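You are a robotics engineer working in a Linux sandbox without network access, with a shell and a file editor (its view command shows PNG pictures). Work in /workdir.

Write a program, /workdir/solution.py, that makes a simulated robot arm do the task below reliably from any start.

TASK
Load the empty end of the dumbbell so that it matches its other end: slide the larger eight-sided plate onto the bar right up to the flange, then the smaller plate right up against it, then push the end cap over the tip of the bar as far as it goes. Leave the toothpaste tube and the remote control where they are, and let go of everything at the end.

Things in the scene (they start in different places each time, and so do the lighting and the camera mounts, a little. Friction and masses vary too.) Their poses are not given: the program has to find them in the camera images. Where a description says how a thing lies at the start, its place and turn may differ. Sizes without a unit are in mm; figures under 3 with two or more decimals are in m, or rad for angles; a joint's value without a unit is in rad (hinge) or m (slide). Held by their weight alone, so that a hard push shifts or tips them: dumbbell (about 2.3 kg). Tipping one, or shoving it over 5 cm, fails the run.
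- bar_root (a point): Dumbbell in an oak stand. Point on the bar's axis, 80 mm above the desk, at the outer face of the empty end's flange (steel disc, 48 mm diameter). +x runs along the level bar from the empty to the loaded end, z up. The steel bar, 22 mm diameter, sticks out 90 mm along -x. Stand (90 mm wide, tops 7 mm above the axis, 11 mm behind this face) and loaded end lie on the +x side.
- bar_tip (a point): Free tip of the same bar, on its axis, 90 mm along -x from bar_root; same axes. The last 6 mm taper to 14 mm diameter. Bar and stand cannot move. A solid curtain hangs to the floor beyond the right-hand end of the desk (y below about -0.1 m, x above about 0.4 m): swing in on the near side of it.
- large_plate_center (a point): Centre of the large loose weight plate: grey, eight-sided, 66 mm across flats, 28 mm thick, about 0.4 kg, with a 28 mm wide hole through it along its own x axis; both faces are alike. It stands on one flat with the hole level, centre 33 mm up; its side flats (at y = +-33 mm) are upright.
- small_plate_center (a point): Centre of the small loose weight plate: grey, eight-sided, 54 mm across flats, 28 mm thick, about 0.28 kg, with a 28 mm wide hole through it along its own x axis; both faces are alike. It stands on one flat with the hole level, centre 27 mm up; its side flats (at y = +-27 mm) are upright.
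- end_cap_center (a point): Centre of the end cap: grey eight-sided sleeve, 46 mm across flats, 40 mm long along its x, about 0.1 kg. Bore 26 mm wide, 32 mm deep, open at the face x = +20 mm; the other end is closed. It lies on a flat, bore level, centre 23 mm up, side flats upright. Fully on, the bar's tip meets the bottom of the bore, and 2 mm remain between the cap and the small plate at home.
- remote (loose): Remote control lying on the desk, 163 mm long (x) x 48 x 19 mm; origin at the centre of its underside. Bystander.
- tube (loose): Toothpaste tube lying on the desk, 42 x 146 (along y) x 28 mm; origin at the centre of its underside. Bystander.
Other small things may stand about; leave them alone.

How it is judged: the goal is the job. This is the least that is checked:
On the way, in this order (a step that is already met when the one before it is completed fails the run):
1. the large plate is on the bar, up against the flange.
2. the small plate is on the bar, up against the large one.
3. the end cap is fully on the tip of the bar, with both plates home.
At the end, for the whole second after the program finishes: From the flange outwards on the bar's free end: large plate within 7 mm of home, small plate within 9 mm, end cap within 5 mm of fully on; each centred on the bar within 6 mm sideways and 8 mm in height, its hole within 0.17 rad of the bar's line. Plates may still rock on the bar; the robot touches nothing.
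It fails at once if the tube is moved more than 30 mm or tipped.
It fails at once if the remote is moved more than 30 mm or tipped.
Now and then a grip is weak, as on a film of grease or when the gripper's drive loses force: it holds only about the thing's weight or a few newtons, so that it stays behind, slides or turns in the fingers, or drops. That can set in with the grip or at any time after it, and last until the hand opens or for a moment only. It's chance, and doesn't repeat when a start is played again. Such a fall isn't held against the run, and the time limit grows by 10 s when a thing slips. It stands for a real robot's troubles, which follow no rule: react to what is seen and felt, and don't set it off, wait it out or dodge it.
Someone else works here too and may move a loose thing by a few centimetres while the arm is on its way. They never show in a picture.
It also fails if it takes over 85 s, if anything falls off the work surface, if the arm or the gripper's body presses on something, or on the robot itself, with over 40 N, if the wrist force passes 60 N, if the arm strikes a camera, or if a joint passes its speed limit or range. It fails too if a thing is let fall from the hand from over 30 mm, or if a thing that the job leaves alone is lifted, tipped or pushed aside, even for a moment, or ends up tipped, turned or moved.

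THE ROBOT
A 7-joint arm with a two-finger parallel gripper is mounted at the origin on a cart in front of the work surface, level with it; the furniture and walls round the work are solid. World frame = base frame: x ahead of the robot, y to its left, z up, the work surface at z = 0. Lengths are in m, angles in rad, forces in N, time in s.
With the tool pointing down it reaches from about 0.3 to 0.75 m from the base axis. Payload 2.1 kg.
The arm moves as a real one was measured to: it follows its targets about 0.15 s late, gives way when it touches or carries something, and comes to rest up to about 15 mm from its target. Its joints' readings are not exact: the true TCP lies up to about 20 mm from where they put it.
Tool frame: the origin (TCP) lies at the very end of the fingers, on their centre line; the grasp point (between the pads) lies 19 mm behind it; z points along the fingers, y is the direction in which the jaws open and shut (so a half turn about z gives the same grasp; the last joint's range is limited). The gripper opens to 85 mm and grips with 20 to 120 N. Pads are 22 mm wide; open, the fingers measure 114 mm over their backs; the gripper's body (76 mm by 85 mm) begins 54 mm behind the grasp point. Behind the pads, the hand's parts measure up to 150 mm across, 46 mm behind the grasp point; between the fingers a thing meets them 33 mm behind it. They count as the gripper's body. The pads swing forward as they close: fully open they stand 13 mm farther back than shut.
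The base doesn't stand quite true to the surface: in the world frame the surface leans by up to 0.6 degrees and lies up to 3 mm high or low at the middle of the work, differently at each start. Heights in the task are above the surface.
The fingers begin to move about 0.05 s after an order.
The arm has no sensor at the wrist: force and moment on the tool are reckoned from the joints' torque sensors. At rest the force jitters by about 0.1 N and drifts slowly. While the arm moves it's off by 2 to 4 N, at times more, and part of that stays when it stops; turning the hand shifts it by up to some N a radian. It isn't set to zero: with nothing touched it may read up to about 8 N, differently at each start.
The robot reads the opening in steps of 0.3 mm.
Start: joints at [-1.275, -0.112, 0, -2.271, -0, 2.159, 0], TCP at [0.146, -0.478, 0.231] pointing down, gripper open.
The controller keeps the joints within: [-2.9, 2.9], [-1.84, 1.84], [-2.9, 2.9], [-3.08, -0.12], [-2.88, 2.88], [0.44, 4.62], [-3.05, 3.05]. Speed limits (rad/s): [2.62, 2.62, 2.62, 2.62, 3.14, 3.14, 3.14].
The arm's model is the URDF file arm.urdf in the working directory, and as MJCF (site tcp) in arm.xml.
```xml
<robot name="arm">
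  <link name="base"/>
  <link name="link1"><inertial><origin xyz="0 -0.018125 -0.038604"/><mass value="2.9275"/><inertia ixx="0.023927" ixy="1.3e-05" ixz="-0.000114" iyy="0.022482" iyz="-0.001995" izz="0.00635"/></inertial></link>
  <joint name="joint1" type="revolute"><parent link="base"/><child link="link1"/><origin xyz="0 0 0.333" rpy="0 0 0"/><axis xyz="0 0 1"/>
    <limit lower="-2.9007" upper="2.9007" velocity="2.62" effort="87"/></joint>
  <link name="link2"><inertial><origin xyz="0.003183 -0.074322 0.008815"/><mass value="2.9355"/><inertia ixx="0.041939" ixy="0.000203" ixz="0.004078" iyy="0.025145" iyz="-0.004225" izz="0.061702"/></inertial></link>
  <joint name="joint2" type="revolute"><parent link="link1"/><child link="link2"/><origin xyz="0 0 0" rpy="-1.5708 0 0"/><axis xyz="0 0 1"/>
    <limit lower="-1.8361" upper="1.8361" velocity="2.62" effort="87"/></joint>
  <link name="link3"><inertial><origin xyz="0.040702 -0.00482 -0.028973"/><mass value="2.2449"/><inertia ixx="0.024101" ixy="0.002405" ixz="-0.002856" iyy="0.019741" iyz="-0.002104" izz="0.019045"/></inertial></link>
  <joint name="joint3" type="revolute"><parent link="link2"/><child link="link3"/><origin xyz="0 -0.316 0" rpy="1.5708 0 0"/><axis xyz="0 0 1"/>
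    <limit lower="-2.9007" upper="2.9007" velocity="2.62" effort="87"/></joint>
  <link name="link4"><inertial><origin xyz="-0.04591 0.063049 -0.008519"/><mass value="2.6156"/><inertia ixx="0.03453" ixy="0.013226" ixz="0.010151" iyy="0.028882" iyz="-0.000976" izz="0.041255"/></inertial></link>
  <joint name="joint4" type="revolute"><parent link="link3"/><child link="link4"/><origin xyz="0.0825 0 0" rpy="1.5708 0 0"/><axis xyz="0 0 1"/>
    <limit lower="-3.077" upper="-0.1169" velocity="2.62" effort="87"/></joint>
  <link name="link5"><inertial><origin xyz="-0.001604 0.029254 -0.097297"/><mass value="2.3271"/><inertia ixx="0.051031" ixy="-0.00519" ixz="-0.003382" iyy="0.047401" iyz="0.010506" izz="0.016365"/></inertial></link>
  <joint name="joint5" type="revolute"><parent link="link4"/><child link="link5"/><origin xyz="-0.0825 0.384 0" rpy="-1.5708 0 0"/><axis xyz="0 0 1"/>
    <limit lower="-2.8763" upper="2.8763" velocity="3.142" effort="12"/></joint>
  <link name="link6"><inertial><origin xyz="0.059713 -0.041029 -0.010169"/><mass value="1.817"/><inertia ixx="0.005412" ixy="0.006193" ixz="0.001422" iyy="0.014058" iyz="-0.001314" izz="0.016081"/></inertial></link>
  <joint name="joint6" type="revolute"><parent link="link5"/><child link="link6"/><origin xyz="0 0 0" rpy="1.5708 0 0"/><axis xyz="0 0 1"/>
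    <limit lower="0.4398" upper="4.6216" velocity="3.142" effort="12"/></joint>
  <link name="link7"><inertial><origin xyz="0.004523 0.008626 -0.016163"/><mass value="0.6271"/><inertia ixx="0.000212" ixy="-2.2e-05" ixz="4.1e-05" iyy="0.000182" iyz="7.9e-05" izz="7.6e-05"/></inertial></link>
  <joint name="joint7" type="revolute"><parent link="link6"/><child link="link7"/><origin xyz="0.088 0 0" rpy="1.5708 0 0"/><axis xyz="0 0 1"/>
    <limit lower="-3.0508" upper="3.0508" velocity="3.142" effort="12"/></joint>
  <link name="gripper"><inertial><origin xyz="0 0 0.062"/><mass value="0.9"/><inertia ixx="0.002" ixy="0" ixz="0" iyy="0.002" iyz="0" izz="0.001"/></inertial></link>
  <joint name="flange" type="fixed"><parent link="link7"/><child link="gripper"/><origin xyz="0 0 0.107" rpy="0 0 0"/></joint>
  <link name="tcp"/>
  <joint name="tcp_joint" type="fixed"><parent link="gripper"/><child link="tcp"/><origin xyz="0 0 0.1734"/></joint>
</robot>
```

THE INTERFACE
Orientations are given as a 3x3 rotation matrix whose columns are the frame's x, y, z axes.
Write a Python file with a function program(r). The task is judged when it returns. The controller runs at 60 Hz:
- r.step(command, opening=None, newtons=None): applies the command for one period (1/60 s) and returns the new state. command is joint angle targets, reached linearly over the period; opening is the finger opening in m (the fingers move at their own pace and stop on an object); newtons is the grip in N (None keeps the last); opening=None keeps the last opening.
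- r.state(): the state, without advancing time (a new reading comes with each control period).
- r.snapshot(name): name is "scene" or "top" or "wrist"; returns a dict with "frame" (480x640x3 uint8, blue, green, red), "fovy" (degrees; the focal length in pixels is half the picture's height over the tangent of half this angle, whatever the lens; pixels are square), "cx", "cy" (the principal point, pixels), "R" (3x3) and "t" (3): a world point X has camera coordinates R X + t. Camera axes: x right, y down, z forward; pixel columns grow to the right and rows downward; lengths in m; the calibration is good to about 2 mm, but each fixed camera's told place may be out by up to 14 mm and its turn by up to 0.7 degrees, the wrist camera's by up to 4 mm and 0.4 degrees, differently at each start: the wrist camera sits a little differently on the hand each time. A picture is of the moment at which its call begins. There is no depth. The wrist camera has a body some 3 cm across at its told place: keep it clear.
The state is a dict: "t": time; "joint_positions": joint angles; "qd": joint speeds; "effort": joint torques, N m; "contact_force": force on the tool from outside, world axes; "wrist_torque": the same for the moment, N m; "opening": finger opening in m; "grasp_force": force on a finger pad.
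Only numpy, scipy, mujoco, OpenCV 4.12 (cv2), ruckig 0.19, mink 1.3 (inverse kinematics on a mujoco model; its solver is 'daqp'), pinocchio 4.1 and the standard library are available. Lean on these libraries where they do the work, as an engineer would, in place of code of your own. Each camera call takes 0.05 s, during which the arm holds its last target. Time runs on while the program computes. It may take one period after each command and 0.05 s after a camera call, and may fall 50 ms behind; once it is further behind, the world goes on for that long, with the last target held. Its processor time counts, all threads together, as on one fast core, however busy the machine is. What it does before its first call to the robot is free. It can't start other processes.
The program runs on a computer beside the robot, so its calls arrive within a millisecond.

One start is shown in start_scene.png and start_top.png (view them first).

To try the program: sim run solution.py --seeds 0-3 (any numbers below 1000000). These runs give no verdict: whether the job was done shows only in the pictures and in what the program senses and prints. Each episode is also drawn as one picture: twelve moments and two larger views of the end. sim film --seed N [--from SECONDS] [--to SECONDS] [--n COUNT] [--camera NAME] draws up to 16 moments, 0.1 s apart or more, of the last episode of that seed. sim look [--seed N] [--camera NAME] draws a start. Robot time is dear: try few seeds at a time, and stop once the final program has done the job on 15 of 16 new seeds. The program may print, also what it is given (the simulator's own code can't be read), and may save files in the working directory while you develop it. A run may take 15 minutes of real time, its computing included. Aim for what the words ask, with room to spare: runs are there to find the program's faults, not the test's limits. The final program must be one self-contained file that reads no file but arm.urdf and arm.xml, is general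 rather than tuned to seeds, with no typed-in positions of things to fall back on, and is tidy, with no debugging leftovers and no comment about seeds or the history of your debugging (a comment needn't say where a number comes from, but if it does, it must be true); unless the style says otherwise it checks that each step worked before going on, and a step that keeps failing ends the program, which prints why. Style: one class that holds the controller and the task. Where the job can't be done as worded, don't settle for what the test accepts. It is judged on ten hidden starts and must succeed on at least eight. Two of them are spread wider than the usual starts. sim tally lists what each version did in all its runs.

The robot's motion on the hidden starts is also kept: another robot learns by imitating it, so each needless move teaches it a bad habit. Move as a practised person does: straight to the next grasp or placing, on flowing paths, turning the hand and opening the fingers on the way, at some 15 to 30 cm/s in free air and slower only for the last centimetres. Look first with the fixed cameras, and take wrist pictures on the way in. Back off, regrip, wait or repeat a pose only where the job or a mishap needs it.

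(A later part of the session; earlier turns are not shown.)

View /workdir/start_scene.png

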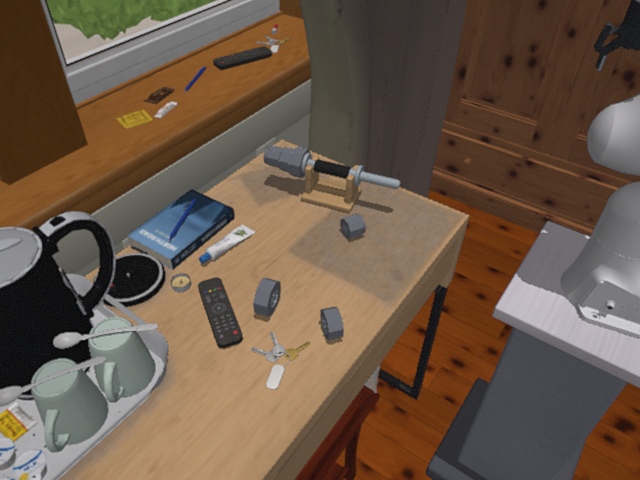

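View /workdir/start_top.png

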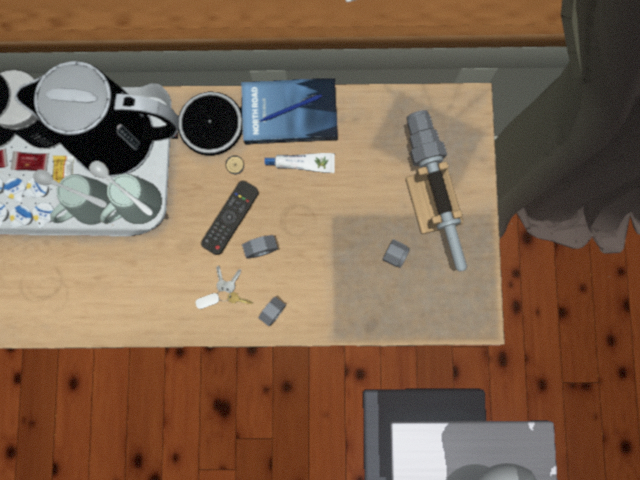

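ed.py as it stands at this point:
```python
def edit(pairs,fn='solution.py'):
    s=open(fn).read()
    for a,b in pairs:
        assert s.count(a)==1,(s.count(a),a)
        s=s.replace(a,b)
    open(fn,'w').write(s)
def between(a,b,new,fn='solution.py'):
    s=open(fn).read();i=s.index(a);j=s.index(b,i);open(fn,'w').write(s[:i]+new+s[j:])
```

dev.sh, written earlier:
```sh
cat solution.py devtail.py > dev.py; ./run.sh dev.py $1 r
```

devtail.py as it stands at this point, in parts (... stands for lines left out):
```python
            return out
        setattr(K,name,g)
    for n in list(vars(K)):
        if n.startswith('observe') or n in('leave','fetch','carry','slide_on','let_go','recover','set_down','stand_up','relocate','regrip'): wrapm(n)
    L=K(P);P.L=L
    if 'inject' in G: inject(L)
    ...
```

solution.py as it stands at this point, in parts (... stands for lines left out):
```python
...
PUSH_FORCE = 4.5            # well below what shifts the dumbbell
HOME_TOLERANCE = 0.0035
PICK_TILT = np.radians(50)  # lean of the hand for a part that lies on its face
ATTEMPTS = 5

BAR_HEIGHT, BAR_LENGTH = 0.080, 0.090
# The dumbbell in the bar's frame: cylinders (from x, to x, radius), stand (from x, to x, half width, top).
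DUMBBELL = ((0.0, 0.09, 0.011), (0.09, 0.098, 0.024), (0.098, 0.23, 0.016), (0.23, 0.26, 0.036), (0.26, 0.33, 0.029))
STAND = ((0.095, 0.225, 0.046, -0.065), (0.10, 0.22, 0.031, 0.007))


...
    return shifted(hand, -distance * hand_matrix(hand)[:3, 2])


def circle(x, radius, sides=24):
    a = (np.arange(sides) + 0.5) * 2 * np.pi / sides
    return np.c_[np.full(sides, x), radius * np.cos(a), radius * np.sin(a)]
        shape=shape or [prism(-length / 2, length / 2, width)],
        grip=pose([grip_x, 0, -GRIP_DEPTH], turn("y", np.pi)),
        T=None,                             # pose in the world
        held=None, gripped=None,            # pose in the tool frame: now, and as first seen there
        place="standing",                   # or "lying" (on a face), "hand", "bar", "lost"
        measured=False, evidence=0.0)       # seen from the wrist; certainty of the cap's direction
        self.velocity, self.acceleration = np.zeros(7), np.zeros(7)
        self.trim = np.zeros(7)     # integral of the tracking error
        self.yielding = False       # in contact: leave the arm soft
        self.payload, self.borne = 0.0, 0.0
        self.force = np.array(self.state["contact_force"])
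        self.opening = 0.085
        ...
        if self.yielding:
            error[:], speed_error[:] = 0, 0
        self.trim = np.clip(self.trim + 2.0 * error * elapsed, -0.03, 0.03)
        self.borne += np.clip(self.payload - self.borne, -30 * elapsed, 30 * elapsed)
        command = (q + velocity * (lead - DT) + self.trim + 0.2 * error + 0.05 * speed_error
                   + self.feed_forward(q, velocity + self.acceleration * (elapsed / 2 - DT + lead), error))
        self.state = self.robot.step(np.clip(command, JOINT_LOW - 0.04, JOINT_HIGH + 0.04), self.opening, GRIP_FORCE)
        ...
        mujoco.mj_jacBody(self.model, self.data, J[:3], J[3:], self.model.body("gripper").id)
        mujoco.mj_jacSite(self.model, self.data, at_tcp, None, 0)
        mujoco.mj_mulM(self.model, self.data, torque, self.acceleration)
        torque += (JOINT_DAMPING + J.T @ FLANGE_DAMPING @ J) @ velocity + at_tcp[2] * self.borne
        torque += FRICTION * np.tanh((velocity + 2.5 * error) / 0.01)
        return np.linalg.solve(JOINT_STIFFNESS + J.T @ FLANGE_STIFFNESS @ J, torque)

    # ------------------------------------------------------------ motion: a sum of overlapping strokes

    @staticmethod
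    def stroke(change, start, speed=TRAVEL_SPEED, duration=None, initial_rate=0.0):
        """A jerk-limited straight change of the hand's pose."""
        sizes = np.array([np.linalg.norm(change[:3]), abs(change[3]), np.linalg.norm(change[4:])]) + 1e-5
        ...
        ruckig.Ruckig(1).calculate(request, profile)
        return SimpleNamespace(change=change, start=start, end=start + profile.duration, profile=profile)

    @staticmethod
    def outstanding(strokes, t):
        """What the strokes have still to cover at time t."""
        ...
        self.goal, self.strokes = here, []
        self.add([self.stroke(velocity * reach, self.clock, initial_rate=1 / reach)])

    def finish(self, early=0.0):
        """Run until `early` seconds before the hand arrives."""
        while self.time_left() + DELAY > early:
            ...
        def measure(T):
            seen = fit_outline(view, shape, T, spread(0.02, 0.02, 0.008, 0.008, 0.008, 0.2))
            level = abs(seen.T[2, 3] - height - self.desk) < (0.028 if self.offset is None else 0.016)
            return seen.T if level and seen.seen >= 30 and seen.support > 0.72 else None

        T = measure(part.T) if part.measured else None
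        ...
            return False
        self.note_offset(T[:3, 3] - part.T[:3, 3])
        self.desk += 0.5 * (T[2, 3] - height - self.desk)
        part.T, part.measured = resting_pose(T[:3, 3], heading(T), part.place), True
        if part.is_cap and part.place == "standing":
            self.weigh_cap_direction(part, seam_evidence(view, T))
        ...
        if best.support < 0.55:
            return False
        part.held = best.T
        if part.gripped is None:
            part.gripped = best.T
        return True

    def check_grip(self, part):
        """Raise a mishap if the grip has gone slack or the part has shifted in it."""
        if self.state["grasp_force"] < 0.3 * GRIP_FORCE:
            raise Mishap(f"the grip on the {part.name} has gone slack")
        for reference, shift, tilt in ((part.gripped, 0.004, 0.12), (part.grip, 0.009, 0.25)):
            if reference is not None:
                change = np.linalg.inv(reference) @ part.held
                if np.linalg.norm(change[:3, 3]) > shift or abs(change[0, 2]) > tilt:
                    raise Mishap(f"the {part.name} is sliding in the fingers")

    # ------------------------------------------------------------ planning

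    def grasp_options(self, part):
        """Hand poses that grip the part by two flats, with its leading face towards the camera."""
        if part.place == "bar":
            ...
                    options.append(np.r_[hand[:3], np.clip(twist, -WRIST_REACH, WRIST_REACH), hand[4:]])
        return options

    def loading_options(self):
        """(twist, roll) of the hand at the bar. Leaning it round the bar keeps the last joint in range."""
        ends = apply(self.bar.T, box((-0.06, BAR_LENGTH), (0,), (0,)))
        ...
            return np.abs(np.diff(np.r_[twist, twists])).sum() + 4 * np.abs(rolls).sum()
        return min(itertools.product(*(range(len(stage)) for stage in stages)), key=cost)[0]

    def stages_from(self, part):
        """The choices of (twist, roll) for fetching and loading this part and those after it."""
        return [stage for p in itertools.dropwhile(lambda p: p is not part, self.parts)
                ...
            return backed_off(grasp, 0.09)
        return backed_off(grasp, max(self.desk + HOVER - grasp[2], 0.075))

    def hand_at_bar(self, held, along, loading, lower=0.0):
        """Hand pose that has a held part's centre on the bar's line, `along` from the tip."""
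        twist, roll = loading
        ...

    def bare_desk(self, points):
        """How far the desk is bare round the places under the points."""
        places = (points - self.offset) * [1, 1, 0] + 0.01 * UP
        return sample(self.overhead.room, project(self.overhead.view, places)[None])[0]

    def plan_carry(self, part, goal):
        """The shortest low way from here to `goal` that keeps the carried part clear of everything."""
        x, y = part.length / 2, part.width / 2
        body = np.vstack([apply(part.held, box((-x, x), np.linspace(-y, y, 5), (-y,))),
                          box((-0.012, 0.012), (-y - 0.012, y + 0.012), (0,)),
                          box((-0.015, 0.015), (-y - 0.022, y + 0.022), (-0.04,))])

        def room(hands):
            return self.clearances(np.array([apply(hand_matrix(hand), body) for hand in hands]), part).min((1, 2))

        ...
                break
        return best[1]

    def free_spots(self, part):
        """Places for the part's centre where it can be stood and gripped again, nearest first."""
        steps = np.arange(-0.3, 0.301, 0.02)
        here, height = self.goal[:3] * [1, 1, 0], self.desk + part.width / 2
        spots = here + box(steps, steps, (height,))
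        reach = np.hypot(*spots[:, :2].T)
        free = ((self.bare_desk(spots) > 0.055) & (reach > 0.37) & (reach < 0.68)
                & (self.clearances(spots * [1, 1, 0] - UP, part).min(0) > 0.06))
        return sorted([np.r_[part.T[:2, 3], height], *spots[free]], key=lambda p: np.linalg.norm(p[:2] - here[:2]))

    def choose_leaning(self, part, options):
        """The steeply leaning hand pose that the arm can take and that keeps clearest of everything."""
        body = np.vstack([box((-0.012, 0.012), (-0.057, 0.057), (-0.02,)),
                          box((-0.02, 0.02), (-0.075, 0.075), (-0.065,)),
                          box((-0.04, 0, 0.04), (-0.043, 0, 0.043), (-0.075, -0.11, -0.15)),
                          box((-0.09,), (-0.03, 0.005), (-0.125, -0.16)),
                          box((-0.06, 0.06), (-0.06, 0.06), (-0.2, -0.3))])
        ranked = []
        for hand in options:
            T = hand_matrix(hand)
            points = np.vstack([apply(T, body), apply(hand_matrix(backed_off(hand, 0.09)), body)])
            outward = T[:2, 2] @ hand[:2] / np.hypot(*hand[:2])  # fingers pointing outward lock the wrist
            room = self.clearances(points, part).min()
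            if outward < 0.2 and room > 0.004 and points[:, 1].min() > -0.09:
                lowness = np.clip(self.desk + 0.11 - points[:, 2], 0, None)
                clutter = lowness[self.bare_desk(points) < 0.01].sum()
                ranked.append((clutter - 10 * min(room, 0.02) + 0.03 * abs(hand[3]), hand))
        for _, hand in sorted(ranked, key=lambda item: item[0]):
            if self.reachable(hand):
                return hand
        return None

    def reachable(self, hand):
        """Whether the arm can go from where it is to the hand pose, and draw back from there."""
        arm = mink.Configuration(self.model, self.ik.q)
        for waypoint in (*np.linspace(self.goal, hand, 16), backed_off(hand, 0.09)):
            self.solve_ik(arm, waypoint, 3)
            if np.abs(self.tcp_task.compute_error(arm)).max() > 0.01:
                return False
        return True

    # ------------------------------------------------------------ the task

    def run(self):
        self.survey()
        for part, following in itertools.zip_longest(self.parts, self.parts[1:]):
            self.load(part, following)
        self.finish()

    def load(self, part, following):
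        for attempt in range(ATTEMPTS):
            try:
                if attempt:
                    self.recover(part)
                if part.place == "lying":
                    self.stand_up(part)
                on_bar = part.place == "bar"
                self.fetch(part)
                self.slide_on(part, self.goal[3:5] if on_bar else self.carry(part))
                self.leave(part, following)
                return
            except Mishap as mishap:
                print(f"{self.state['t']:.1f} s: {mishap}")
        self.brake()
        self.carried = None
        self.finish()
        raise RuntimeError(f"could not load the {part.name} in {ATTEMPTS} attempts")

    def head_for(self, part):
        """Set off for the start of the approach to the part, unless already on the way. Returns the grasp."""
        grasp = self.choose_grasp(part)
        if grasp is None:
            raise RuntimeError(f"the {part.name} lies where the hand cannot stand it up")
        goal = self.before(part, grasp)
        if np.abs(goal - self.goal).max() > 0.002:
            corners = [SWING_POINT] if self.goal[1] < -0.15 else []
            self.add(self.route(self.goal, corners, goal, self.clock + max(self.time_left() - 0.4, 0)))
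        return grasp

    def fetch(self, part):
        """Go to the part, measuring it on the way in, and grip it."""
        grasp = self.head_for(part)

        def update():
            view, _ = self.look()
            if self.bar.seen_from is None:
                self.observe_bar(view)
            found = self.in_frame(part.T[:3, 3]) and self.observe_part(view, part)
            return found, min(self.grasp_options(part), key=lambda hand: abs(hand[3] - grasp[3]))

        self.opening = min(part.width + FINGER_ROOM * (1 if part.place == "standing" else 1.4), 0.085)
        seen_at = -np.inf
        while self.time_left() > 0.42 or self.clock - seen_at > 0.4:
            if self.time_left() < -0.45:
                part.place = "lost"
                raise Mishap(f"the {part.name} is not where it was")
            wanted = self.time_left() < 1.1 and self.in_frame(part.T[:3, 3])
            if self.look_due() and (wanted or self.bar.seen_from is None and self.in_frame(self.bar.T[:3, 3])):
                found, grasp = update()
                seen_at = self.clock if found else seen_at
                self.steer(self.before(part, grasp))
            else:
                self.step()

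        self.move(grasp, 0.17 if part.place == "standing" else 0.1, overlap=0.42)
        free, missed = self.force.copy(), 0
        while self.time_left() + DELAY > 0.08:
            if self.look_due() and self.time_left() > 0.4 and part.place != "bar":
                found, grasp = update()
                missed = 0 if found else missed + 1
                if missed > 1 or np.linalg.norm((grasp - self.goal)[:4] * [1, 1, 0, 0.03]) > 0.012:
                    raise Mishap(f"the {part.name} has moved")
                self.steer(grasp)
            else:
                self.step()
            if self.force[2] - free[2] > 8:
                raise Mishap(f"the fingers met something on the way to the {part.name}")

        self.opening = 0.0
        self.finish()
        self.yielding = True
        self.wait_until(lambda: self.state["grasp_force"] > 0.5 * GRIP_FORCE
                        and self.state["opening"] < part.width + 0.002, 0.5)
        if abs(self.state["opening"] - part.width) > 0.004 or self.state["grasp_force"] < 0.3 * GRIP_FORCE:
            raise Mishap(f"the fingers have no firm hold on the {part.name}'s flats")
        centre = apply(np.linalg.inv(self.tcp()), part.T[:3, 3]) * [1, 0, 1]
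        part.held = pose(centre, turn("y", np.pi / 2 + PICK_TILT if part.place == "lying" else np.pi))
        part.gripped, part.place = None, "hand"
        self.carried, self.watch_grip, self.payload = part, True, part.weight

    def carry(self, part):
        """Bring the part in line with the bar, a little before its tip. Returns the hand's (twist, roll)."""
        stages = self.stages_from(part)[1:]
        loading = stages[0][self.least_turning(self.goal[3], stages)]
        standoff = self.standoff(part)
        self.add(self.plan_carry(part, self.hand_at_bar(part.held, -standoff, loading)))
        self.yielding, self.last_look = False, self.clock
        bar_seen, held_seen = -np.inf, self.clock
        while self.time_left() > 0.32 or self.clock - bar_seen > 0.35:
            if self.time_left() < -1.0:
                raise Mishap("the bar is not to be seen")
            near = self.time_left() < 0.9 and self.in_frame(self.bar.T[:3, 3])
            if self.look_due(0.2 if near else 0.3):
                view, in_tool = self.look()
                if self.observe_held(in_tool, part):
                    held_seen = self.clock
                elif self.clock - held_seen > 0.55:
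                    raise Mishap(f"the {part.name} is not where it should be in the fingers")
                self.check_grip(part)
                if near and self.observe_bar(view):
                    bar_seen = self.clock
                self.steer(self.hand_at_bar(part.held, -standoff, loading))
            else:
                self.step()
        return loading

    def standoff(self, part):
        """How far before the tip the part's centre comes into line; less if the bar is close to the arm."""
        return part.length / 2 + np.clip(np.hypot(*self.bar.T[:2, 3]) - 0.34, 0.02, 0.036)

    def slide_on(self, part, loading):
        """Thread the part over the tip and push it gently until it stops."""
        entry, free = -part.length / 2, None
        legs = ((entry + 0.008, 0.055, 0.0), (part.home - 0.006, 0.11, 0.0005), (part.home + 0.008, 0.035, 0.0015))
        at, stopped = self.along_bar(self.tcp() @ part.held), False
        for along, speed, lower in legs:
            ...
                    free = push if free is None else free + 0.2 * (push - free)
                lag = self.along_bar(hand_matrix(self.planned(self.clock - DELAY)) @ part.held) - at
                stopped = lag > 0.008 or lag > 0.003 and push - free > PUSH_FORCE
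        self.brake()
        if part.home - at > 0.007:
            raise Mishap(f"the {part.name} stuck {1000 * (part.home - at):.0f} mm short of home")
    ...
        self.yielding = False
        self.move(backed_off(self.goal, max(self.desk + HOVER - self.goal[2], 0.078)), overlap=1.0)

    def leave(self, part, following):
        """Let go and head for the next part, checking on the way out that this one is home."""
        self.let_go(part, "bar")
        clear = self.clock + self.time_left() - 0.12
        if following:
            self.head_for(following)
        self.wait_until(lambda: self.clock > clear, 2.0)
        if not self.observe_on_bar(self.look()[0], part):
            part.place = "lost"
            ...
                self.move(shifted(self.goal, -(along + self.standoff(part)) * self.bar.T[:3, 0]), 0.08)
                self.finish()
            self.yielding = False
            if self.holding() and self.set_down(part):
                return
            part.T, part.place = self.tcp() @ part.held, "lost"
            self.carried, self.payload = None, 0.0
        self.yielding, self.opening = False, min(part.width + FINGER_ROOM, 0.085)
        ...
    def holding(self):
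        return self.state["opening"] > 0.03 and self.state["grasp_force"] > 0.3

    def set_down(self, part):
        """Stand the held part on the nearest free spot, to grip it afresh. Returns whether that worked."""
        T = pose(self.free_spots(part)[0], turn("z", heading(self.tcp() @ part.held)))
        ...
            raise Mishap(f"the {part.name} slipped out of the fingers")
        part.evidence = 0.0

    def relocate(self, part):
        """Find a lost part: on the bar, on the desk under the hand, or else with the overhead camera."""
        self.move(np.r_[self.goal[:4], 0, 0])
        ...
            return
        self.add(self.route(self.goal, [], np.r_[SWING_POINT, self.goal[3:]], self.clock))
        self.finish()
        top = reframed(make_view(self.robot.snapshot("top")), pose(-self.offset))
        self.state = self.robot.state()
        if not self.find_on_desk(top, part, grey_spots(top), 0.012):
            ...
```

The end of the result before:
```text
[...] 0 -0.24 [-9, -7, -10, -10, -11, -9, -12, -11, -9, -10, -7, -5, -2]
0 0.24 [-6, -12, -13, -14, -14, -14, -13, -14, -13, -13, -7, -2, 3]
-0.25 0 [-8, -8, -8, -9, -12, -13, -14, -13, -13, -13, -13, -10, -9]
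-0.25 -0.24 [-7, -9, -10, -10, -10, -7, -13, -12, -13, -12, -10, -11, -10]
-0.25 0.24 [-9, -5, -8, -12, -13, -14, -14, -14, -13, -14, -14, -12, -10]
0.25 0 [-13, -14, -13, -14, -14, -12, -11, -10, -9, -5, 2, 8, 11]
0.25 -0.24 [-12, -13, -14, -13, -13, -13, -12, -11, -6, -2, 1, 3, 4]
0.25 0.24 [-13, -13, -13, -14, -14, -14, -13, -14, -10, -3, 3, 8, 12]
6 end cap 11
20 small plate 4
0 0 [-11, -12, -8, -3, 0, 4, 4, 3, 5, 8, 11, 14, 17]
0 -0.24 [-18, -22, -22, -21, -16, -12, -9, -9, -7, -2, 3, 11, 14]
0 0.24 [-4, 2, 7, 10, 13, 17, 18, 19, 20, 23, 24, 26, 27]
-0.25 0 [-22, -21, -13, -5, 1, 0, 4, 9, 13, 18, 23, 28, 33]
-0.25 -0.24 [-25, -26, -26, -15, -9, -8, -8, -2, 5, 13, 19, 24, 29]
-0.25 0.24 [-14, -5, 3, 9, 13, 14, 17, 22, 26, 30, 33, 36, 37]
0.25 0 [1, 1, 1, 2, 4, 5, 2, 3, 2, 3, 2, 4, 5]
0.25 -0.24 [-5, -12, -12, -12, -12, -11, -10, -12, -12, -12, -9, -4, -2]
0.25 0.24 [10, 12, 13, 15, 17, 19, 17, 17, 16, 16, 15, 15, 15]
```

```bash
cd /workdir; python - <<'E'
from ed import *
between("    def grasp_options","    def loading_options",'''    @staticmethod
    def grasp_options(part, lean=(0.0, 0.0, 0.0), either_end=False):
        """Hand poses that grip a standing part by its side flats, a leading face towards the camera."""
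        leaning = part.T @ pose([0, 0, 0], turn("zxy", *lean))
        options = []
        for T in (leaning, leaning @ HALF_TURN) if either_end or not part.is_cap else (leaning,):
            hand = hand_vector(T @ np.linalg.inv(part.grip), 0.0)
            for twist in hand[3] + np.array([-2 * np.pi, 0, 2 * np.pi]):
                if abs(twist) <= (np.pi + 0.05 if part.is_cap else WRIST_REACH + 0.08):
                    options.append(np.r_[hand[:3], twist, hand[4:]])
        return options

    @staticmethod
    def jaw_opening(part, hand):
        across = apply(np.linalg.inv(hand_matrix(hand)) @ part.T, part.shape[0])[:, 1]
        return min(np.ptp(across) + FINGER_ROOM, 0.085)

    def grasp_room(self, part, hand):
        """Least room that the hand has on its last approach, and it and the part on the way out again."""
        T = hand_matrix(hand)
        points = np.vstack([apply(T, hand_outline(self.jaw_opening(part, hand))), apply(part.T, part_outline(part))])
        rooms = self.clearances(points - np.arange(0, 0.09, 0.015)[:, None, None] * T[:3, 2], part)
        return min(rooms[:, 1:].min(), rooms[:, 0, :-len(part_outline(part))].min())

    def choose_grasp(self, part):
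        """The most upright grasp that has room, or else the one with most room. None if there is none."""
        if part.place == "bar":
            loading = self.loading_near(self.goal[3])
            return self.hand_at_bar(part.grip, self.along_bar(part.T), loading, 0.0025)
        if part.place == "lying":
            frames = [turn("zxy", heading(part.T) + yaw, np.pi, -PICK_TILT) for yaw in np.arange(8) * np.pi / 4]
            options = [hand_vector(pose(part.T[:3, 3] + 0.006 * UP + GRIP_DEPTH * R[:, 2], R), 0.0) for R in frames]
            return self.choose_steep(part, [hand for hand in options if self.grasp_room(part, hand) > 0])
        best = (-0.003, None)
        for lean in LEANS:
            options = self.grasp_options(part, lean, either_end=lean[2] != 0)
            room = self.grasp_room(part, options[0])
            if room > best[0]:
                if lean[2]:
                    hand = self.choose_steep(part, options)
                else:
                    stages = [[hand[3:5] for hand in options]] + self.stages_after(part)
                    hand = options[self.least_turning(self.goal[3], stages)]
                if hand is not None:
                    best = (room, hand)
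            if best[0] > 0.007:
                break
        return best[1]

''')
between("    def loading_options","    @staticmethod\n    def least_turning",'''    def loading_near(self, twist):
        """(twist, roll) of the hand at the bar. Leaning it round the bar keeps the last joint in range."""
        side = 1 if twist > 0 else -1
        ends = apply(self.bar.T, box((-0.06, BAR_LENGTH), (0,), (0,)))
        twists = heading(self.bar.T) + side * np.pi - azimuth(ends.T)
        twist_per_lean = 3.3 - 3.15 * np.hypot(*ends[:, :2].T)
        return twists[0], side * max(0.0, *(np.abs(twists) - WRIST_REACH) / twist_per_lean)

    def loading_options(self):
        """The hand can be turned to the bar either way round, but leans only a little towards the curtain."""
        options = [self.loading_near(1), self.loading_near(-1)]
        return [o for o in options if -0.12 < o[1] < 0.3] or [min(options, key=lambda o: abs(o[1]))]

''')
between("    def stages_from","    def hand_at_bar",'''    def later_parts(self, part):
        return list(itertools.dropwhile(lambda other: other is not part, self.parts))[1:]

    def stages_after(self, part):
        """The choices of (twist, roll) for loading this part, then for fetching and loading the others."""
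        stages = [self.loading_options()]
        for other in self.later_parts(part):
            stages += [[hand[3:5] for hand in self.grasp_options(other)], self.loading_options()]
        return stages

    def before(self, grasp):
        """Where the last straight approach to a grasp begins."""
        return backed_off(grasp, np.clip(self.desk + HOVER - grasp[2], 0.075, 0.13))

''')
between("        x, y = part.length / 2, part.width / 2\n        body","        def room(hands)",'''        fingers = hand_outline(part.width)
        body = np.vstack([apply(part.held, part_outline(part)), fingers[fingers[:, 2] > -0.08]])

''')
between("    def free_spots","    def reachable",'''    def free_spots(self, part):
        """Places for the part's centre where it can be stood and gripped again, nearest first."""
        steps = np.arange(-0.3, 0.301, 0.02)
        here = self.goal[:3] * [1, 1, 0]
        spots = here + box(steps, steps, (self.desk + part.width / 2,))
        reach, local = np.hypot(*spots[:, :2].T), apply(np.linalg.inv(self.bar.T), spots)
        free = ((self.bare_desk(spots) > 0.055) & (reach > 0.37) & (reach < 0.68) & (np.abs(local[:, 1]) > 0.11)
                & (self.clearances(spots, part).min(0) > 0.065))
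        return sorted(spots[free], key=lambda p: np.linalg.norm(p - here))

    def choose_steep(self, part, options):
        """Of steeply leaning hand poses, the one that the arm can take and that is clearest of everything."""
        body = hand_outline(part.width + FINGER_ROOM)
        body = body[body[:, 2] < -0.05]
        ranked = []
        for hand in options:
            T = hand_matrix(hand)
            points = np.vstack([apply(T, body), apply(hand_matrix(self.before(hand)), body)])
            outward = T[:2, 2] @ hand[:2] / np.hypot(*hand[:2])  # fingers pointing outward lock the wrist
            room = self.clearances(points, part).min()
            if outward < 0.2 and room > 0 and points[:, 1].min() > -0.09:
                lowness = np.clip(self.desk + 0.1 - points[:, 2], 0, None)
                clutter = lowness[self.bare_desk(points) < 0.01].sum()
                ranked.append((clutter - 10 * min(room, 0.02) + 0.03 * abs(hand[3] - self.goal[3]), hand))
        for _, hand in sorted(ranked, key=lambda item: item[0]):
            if self.reachable(hand):
                return hand
        return None

    def hinders(self, other, part):
        """Whether the other part stands in this one's way onto the bar, or could not be gripped afterwards."""
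        passing = np.array([apply(self.bar.T @ pose([x, 0, 0]), part_outline(part))
                            for x in np.arange(-self.standoff(part), part.home, 0.01)])
        x, y, z = np.moveaxis(apply(np.linalg.inv(other.T), passing), -1, 0)
        if distance(np.abs(x) - other.length / 2, np.hypot(y, z) - 0.54 * other.width).min() < 0.002:
            return True
        now, part.T = part.T, self.bar.T @ pose([part.home, 0, -0.003])
        grasp = self.choose_grasp(other)
        cramped = grasp is None or self.grasp_room(other, grasp) < 0.004
        part.T = now
        return cramped

''')
edit([("np.linspace(self.goal, hand, 16), backed_off(hand, 0.09)):","np.linspace(self.goal, self.before(hand), 16), hand):"),
('"""Whether the arm can go from where it is to the hand pose, and draw back from there."""','"""Whether the arm can go from where it is to the start of the approach, and on to the hand pose."""'),
("            self.solve_ik(arm, waypoint, 3)\n            if np.abs(self.tcp_task.compute_error(arm)).max() > 0.01:\n                return False\n        return True\n",
 "            self.solve_ik(arm, waypoint, 3)\n        return np.abs(self.tcp_task.compute_error(arm)).max() < 0.005 and np.abs(arm.q[4:]).max() < 2.9\n"),
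("ATTEMPTS = 5\n",'''ATTEMPTS = 5
# (yaw, roll, pitch) of a grasp against the part, most upright first. The jaws turn the part to take
# up yaw and roll; a part gripped with pitch is stood on a free spot and gripped again.
LEANS = sorted(itertools.product((0, -0.25, 0.25), (0, -0.12, 0.12, -0.24, 0.24), (0, -0.5, 0.5, -0.7, 0.7, -0.9, 0.9)),
               key=lambda lean: abs(lean[0]) + abs(lean[1]) + 2 * abs(lean[2]))
'''),
("self.payload, self.borne = 0.0, 0.0","self.payload = 0.0"),("* self.borne","* self.payload"),
("        self.borne += np.clip(self.payload - self.borne, -30 * elapsed, 30 * elapsed)\n",""),
("    def finish(self",'''    def give_way(self):
        """Stop pressing: take the place where the hand is as the place where it should be."""
        self.goal, self.strokes = hand_vector(self.tcp(), self.goal[3]), []
        self.solve_ik(self.ik, self.goal, 4)
        self.history.extend([(self.clock - DT, self.ik.q), (self.clock, self.ik.q)])
        while len(self.history) > 2:
            self.history.popleft()
        self.velocity, self.acceleration = np.zeros(7), np.zeros(7)

    def finish(self'''),
("        held=None, gripped=None,            # pose in the tool frame: now, and as first seen there","        held=None, gripped=[],              # pose in the tool frame: now; as gripped and as first seen"),
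("        if part.gripped is None:\n            part.gripped = best.T\n","        part.gripped = (part.gripped + [best.T])[:2]\n"),
('''        for reference, shift, tilt in ((part.gripped, 0.004, 0.12), (part.grip, 0.009, 0.25)):
            if reference is not None:
                change = np.linalg.inv(reference) @ part.held
                if np.linalg.norm(change[:3, 3]) > shift or abs(change[0, 2]) > tilt:
                    raise Mishap(f"the {part.name} is sliding in the fingers")
''','''        for reference, shift, tilt in zip(part.gripped, (0.009, 0.004), (0.25, 0.12)):
            change = np.linalg.inv(reference) @ part.held
            if np.linalg.norm(change[:3, 3]) > shift or abs(change[0, 2]) > tilt:
                raise Mishap(f"the {part.name} is sliding in the fingers")
'''),
("seen.support > 0.72 else None","seen.support > 0.68 else None"),
('''        part.T, part.measured = resting_pose(T[:3, 3], heading(T), part.place), True''','''        yaw = heading(part.T) + wrap(heading(T) - heading(part.T), np.pi if part.place == "standing" else np.pi / 4)
        part.T, part.measured = resting_pose(T[:3, 3], yaw, part.place), True'''),
("        places = (points - self.offset) * [1, 1, 0] + 0.01 * UP","        places = (points if self.offset is None else points - self.offset) * [1, 1, 0] + 0.01 * UP"),
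("pose(-self.offset))","pose(np.zeros(3) if self.offset is None else -self.offset))"),
])
between("    def run(self)","    def carry(self",'''    def run(self):
        self.survey()
        for part in self.parts:
            for other in self.later_parts(part):
                if part is self.parts[0] and self.hinders(other, part):
                    self.persist(self.move_aside, other)
            self.persist(self.load, part)
        self.finish()

    def persist(self, action, part):
        """Do the action with the part, starting it afresh after each mishap."""
        for attempt in range(ATTEMPTS):
            try:
                if attempt:
                    self.recover(part)
                return action(part)
            except Mishap as mishap:
                print(f"{self.state['t']:.1f} s: {mishap}")
        self.watch_grip = False
        self.brake()
        self.finish()
        raise RuntimeError(f"gave up on the {part.name} after {ATTEMPTS} attempts")

    def load(self, part):
        on_bar = part.place == "bar"
        self.fetch(part)
        if is_steep(part.held):
            self.put_down(part, self.free_spots(part))
            self.fetch(part)
        if is_steep(part.held):
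            raise Mishap(f"there is still no room to grip the {part.name} upright")
        self.slide_on(part, self.loading_near(self.goal[3]) if on_bar else self.carry(part))
        self.leave(part)

    def move_aside(self, part):
        self.fetch(part)
        self.put_down(part, self.free_spots(part))

    def head_for(self, part):
        """Choose a grasp and set off for the start of its approach, unless already on the way."""
        grasp = self.choose_grasp(part)
        if grasp is None:
            raise RuntimeError(f"there is no room to grip the {part.name}")
        goal = self.before(in_range(grasp))
        if np.abs(goal - self.goal).max() > 0.002:
            corners = [SWING_POINT] if self.goal[1] < -0.15 else []
            if np.abs(np.r_[goal[5], self.goal[5]]).max() > 0.3:
                corners += [np.r_[p[:2], self.desk + HOVER + 0.03] for p in (self.goal, goal) if p[2] < self.desk + HOVER]
            self.add(self.route(self.goal, corners, goal, self.clock + max(self.time_left() - 0.4, 0)))
        self.opening = self.jaw_opening(part, grasp) if part.place != "bar" else part.width + 1.3 * FINGER_ROOM
        return grasp

    def fetch(self, part):
        """Go to the part, measuring it on the way in, and grip it."""
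        grasp, room = self.approach(part)
        style = np.linalg.inv(part.T) @ hand_matrix(grasp)
        self.move(in_range(grasp), 0.17 if room > 0.015 and part.place == "standing" else 0.08, overlap=0.42)
        free, missed = self.force[2], 0
        while self.time_left() + DELAY > 0.08:
            if self.look_due() and self.time_left() > 0.4 and part.place != "bar":
                missed = 0 if self.observe_part(self.look()[0], part) else missed + 1
                grasp = in_range(hand_vector(part.T @ style, self.goal[3]))
                # A part that has moved can be followed only while the fingertips are well above it.
                allowed = np.clip(self.planned(self.clock + 0.3)[2] - self.desk - part.width, 0.008, 0.035)
                if missed > 1 or np.linalg.norm((grasp - self.goal)[:4] * [1, 1, 0, 0.04]) > allowed:
                    self.brake()
                    raise Mishap(f"the {part.name} has moved")
                self.steer(grasp)
            else:
                self.step()
            if self.force[2] - free > 7:
                self.give_way()
                raise Mishap(f"the fingers met something on the way to the {part.name}")
        self.grip(part)

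    def approach(self, part):
        """Travel until the part is measured and the last approach is due. Returns the grasp and its room."""
        grasp = self.head_for(part)
        style, room = np.linalg.inv(part.T) @ hand_matrix(grasp), self.grasp_room(part, grasp)
        seen_at = -np.inf
        while self.time_left() > 0.42 or self.clock - seen_at > 0.4:
            if self.time_left() < -0.45:
                part.place = "lost"
                raise Mishap(f"the {part.name} is not where it was")
            wanted = self.time_left() < 1.1 and self.in_frame(part.T[:3, 3])
            if not (self.look_due() and (wanted or self.bar.seen_from is None and self.in_frame(self.bar.T[:3, 3]))):
                self.step()
                continue
            view, _ = self.look()
            if self.bar.seen_from is None:
                self.observe_bar(view)
            if wanted and self.observe_part(view, part):
                seen_at = self.clock
            updated = hand_vector(part.T @ style, grasp[3])
            suits = abs(updated[3] - grasp[3]) < 0.4 and abs(updated[3]) < max(abs(grasp[3]), WRIST_REACH) + 0.1
            if part.place != "bar" and suits and self.grasp_room(part, updated) > min(0.003, room - 0.003):
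                grasp = updated
                self.steer(self.before(in_range(grasp)))
            else:
                grasp = self.head_for(part)
                style, room = np.linalg.inv(part.T) @ hand_matrix(grasp), self.grasp_room(part, grasp)
        return grasp, self.grasp_room(part, grasp)

    def grip(self, part):
        self.opening = 0.0
        self.finish()
        self.yielding = True
        self.wait_until(lambda: self.state["grasp_force"] > 0.5 * GRIP_FORCE
                        and self.state["opening"] < part.width + 0.001, 0.5)
        if abs(self.state["opening"] - part.width) > 0.004 or self.state["grasp_force"] < 0.3 * GRIP_FORCE:
            raise Mishap(f"the fingers have no firm hold on the {part.name}'s flats")
        held = np.linalg.inv(self.tcp()) @ part.T
        part.held = pose(held[:3, 3] * [1, 0, 1], turn("y", np.pi - np.arctan(held[2, 0] / held[0, 0])))
        on_desk, part.gripped, part.place = part.place != "bar", [part.held], "hand"
        self.carried, self.watch_grip, self.payload = part, True, part.weight
        if on_desk and np.abs(self.goal[4:]).max() > 0.05:  # a leaning hand goes out the way it came in
            self.yielding = False
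            self.move(backed_off(self.goal, 0.075 if is_steep(part.held) else 0.05), 0.15)
            self.finish(early=0.3)

''')
edit([("        stages = self.stages_from(part)[1:]\n","        stages = self.stages_after(part)\n"),
("                    bar_seen = self.clock\n","                    bar_seen, loading = self.clock, self.loading_near(loading[0])\n"),
("        self.brake()\n        if part.home - at","        self.give_way()\n        if part.home - at"),
("    def leave(self, part, following):","    def leave(self, part):"),
("        if following:\n            self.head_for(following)\n","        for following in self.later_parts(part)[:1]:\n            opening = self.opening\n            self.head_for(following)\n            self.opening = opening\n"),
("            if self.holding() and self.set_down(part):\n                return\n",'''            if self.holding():
                spots = [np.r_[part.T[:2, 3], self.desk + part.width / 2], *self.free_spots(part)]
                return self.put_down(part, sorted(spots, key=lambda p: np.linalg.norm((p - self.goal[:3])[:2])))
'''),
("def circle(x,",'''def in_range(hand):
    """The hand pose with no more twist than the last joint allows."""
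    return np.r_[hand[:3], np.clip(hand[3], -WRIST_REACH, WRIST_REACH), hand[4:]]


def is_steep(held):
    """Whether a part sits too pitched in the fingers to go onto the bar."""
    return abs(held[2, 0]) > 0.3


def circle(x,'''),
])
between("    def set_down","    def relocate",'''    def put_down(self, part, spots):
        """Stand the held part on a flat, hole level, at the first of the spots where the hand can."""
        goal = None
        for spot in spots[:48:4]:
            if is_steep(part.held):
                goal = self.choose_steep(part, [hand_vector(pose(spot, turn("z", yaw)) @ np.linalg.inv(part.held), 0.0)
                                                for yaw in np.arange(12) * np.pi / 6])
            else:
                T = pose(spot, turn("z", heading(self.tcp() @ part.held)))
                goal = in_range(hand_vector(T @ np.linalg.inv(part.held), self.goal[3]))
            if goal is not None:
                break
        if goal is None:
            raise RuntimeError(f"there is no room to put the {part.name} down")
        self.yielding, self.watch_grip = False, False
        if np.linalg.norm((goal - self.goal) * [1, 1, 0, 0.05, 0.05, 0.05]) > 0.015:
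            self.add(self.plan_carry(part, np.r_[goal[:2], max(self.goal[2], goal[2] + 0.045), goal[3:]]))
        self.wait_until(lambda: self.time_left() < 0.2 or not self.holding(), 8.0)
        self.move(shifted(goal, -0.002 * UP), 0.07, overlap=0.2)
        free = self.force[2]
        self.wait_until(lambda: self.time_left() < -DELAY or self.force[2] - free > part.weight + 3
                        or not self.holding(), 8.0)
        if not self.holding():
            raise Mishap(f"the {part.name} slipped out of the fingers")
        self.give_way()
        self.let_go(part, "standing")
        part.T = resting_pose(np.r_[part.T[:2, 3], self.desk + part.width / 2], heading(part.T), "standing")
        part.measured, part.evidence = False, 0.0

''')
edit([("'set_down','stand_up'","'put_down','move_aside','grip'")],'devtail.py')
E
bash dev.sh 5,20,3 | grep -v drawn; python show.py 5 ep 9 32 | sed -n '/leave large/,/slide_on/p'; sim film --seed 5 --from 10 --to 21 --n 16 --camera scene
```

View /workdir/m.png

```text
seed 5: ran (12.45 s, 1.07 s of it while the program computed)
  peaks (forces smoothed over 0.04 s; joint_speed as a share of its limit): {'wrist_N': 10.92, 'joint_speed': 0.72}
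  printed:
    Stopped there is no room to grip the small plate
seed 20: ran (27.47 s, 0.26 s of it while the program computed)
  peaks (forces smoothed over 0.04 s; joint_speed as a share of its limit): {'wrist_N': 9.73, 'joint_speed': 0.69}; upsets: ['large_plate was moved 26 mm at 3.1 s']
  printed:
    DONE 26.1 [' 0.8', ' -0.1', ' 0.9']
seed 3: ran (32.5 s, 0.27 s of it while the program computed)
  peaks (forces smoothed over 0.04 s; joint_speed as a share of its limit): {'wrist_N': 11.08, 'joint_speed': 0.72}; upsets: ['large_plate was moved 25 mm at 3.3 s']
  printed:
    6.8 s: the large plate is not where it should be in the fingers
    DONE 31.1 [' 0.6', ' 0.9', ' 1.1']
3 run
9.68 == leave large plate goal [505.  148.4  68.9] [170.5   0.8  -1.1]
9.68 == let_go large plate goal [505.  148.4  68.9] [170.5   0.8  -1.1]
10.71 #25 on_bar True [506.9 149.7  84.8] [ 7.3 -0.3 -0.2] sup 0.95/41 116ms SHORT 0.5
10.71 == fetch small plate goal [474.  273.9  96.6] [ 50.7  -0.  -51.6]
late steps [(np.float64(9.77), np.float64(0.192))]
picture: /workdir/pics/part_3_5.png
```

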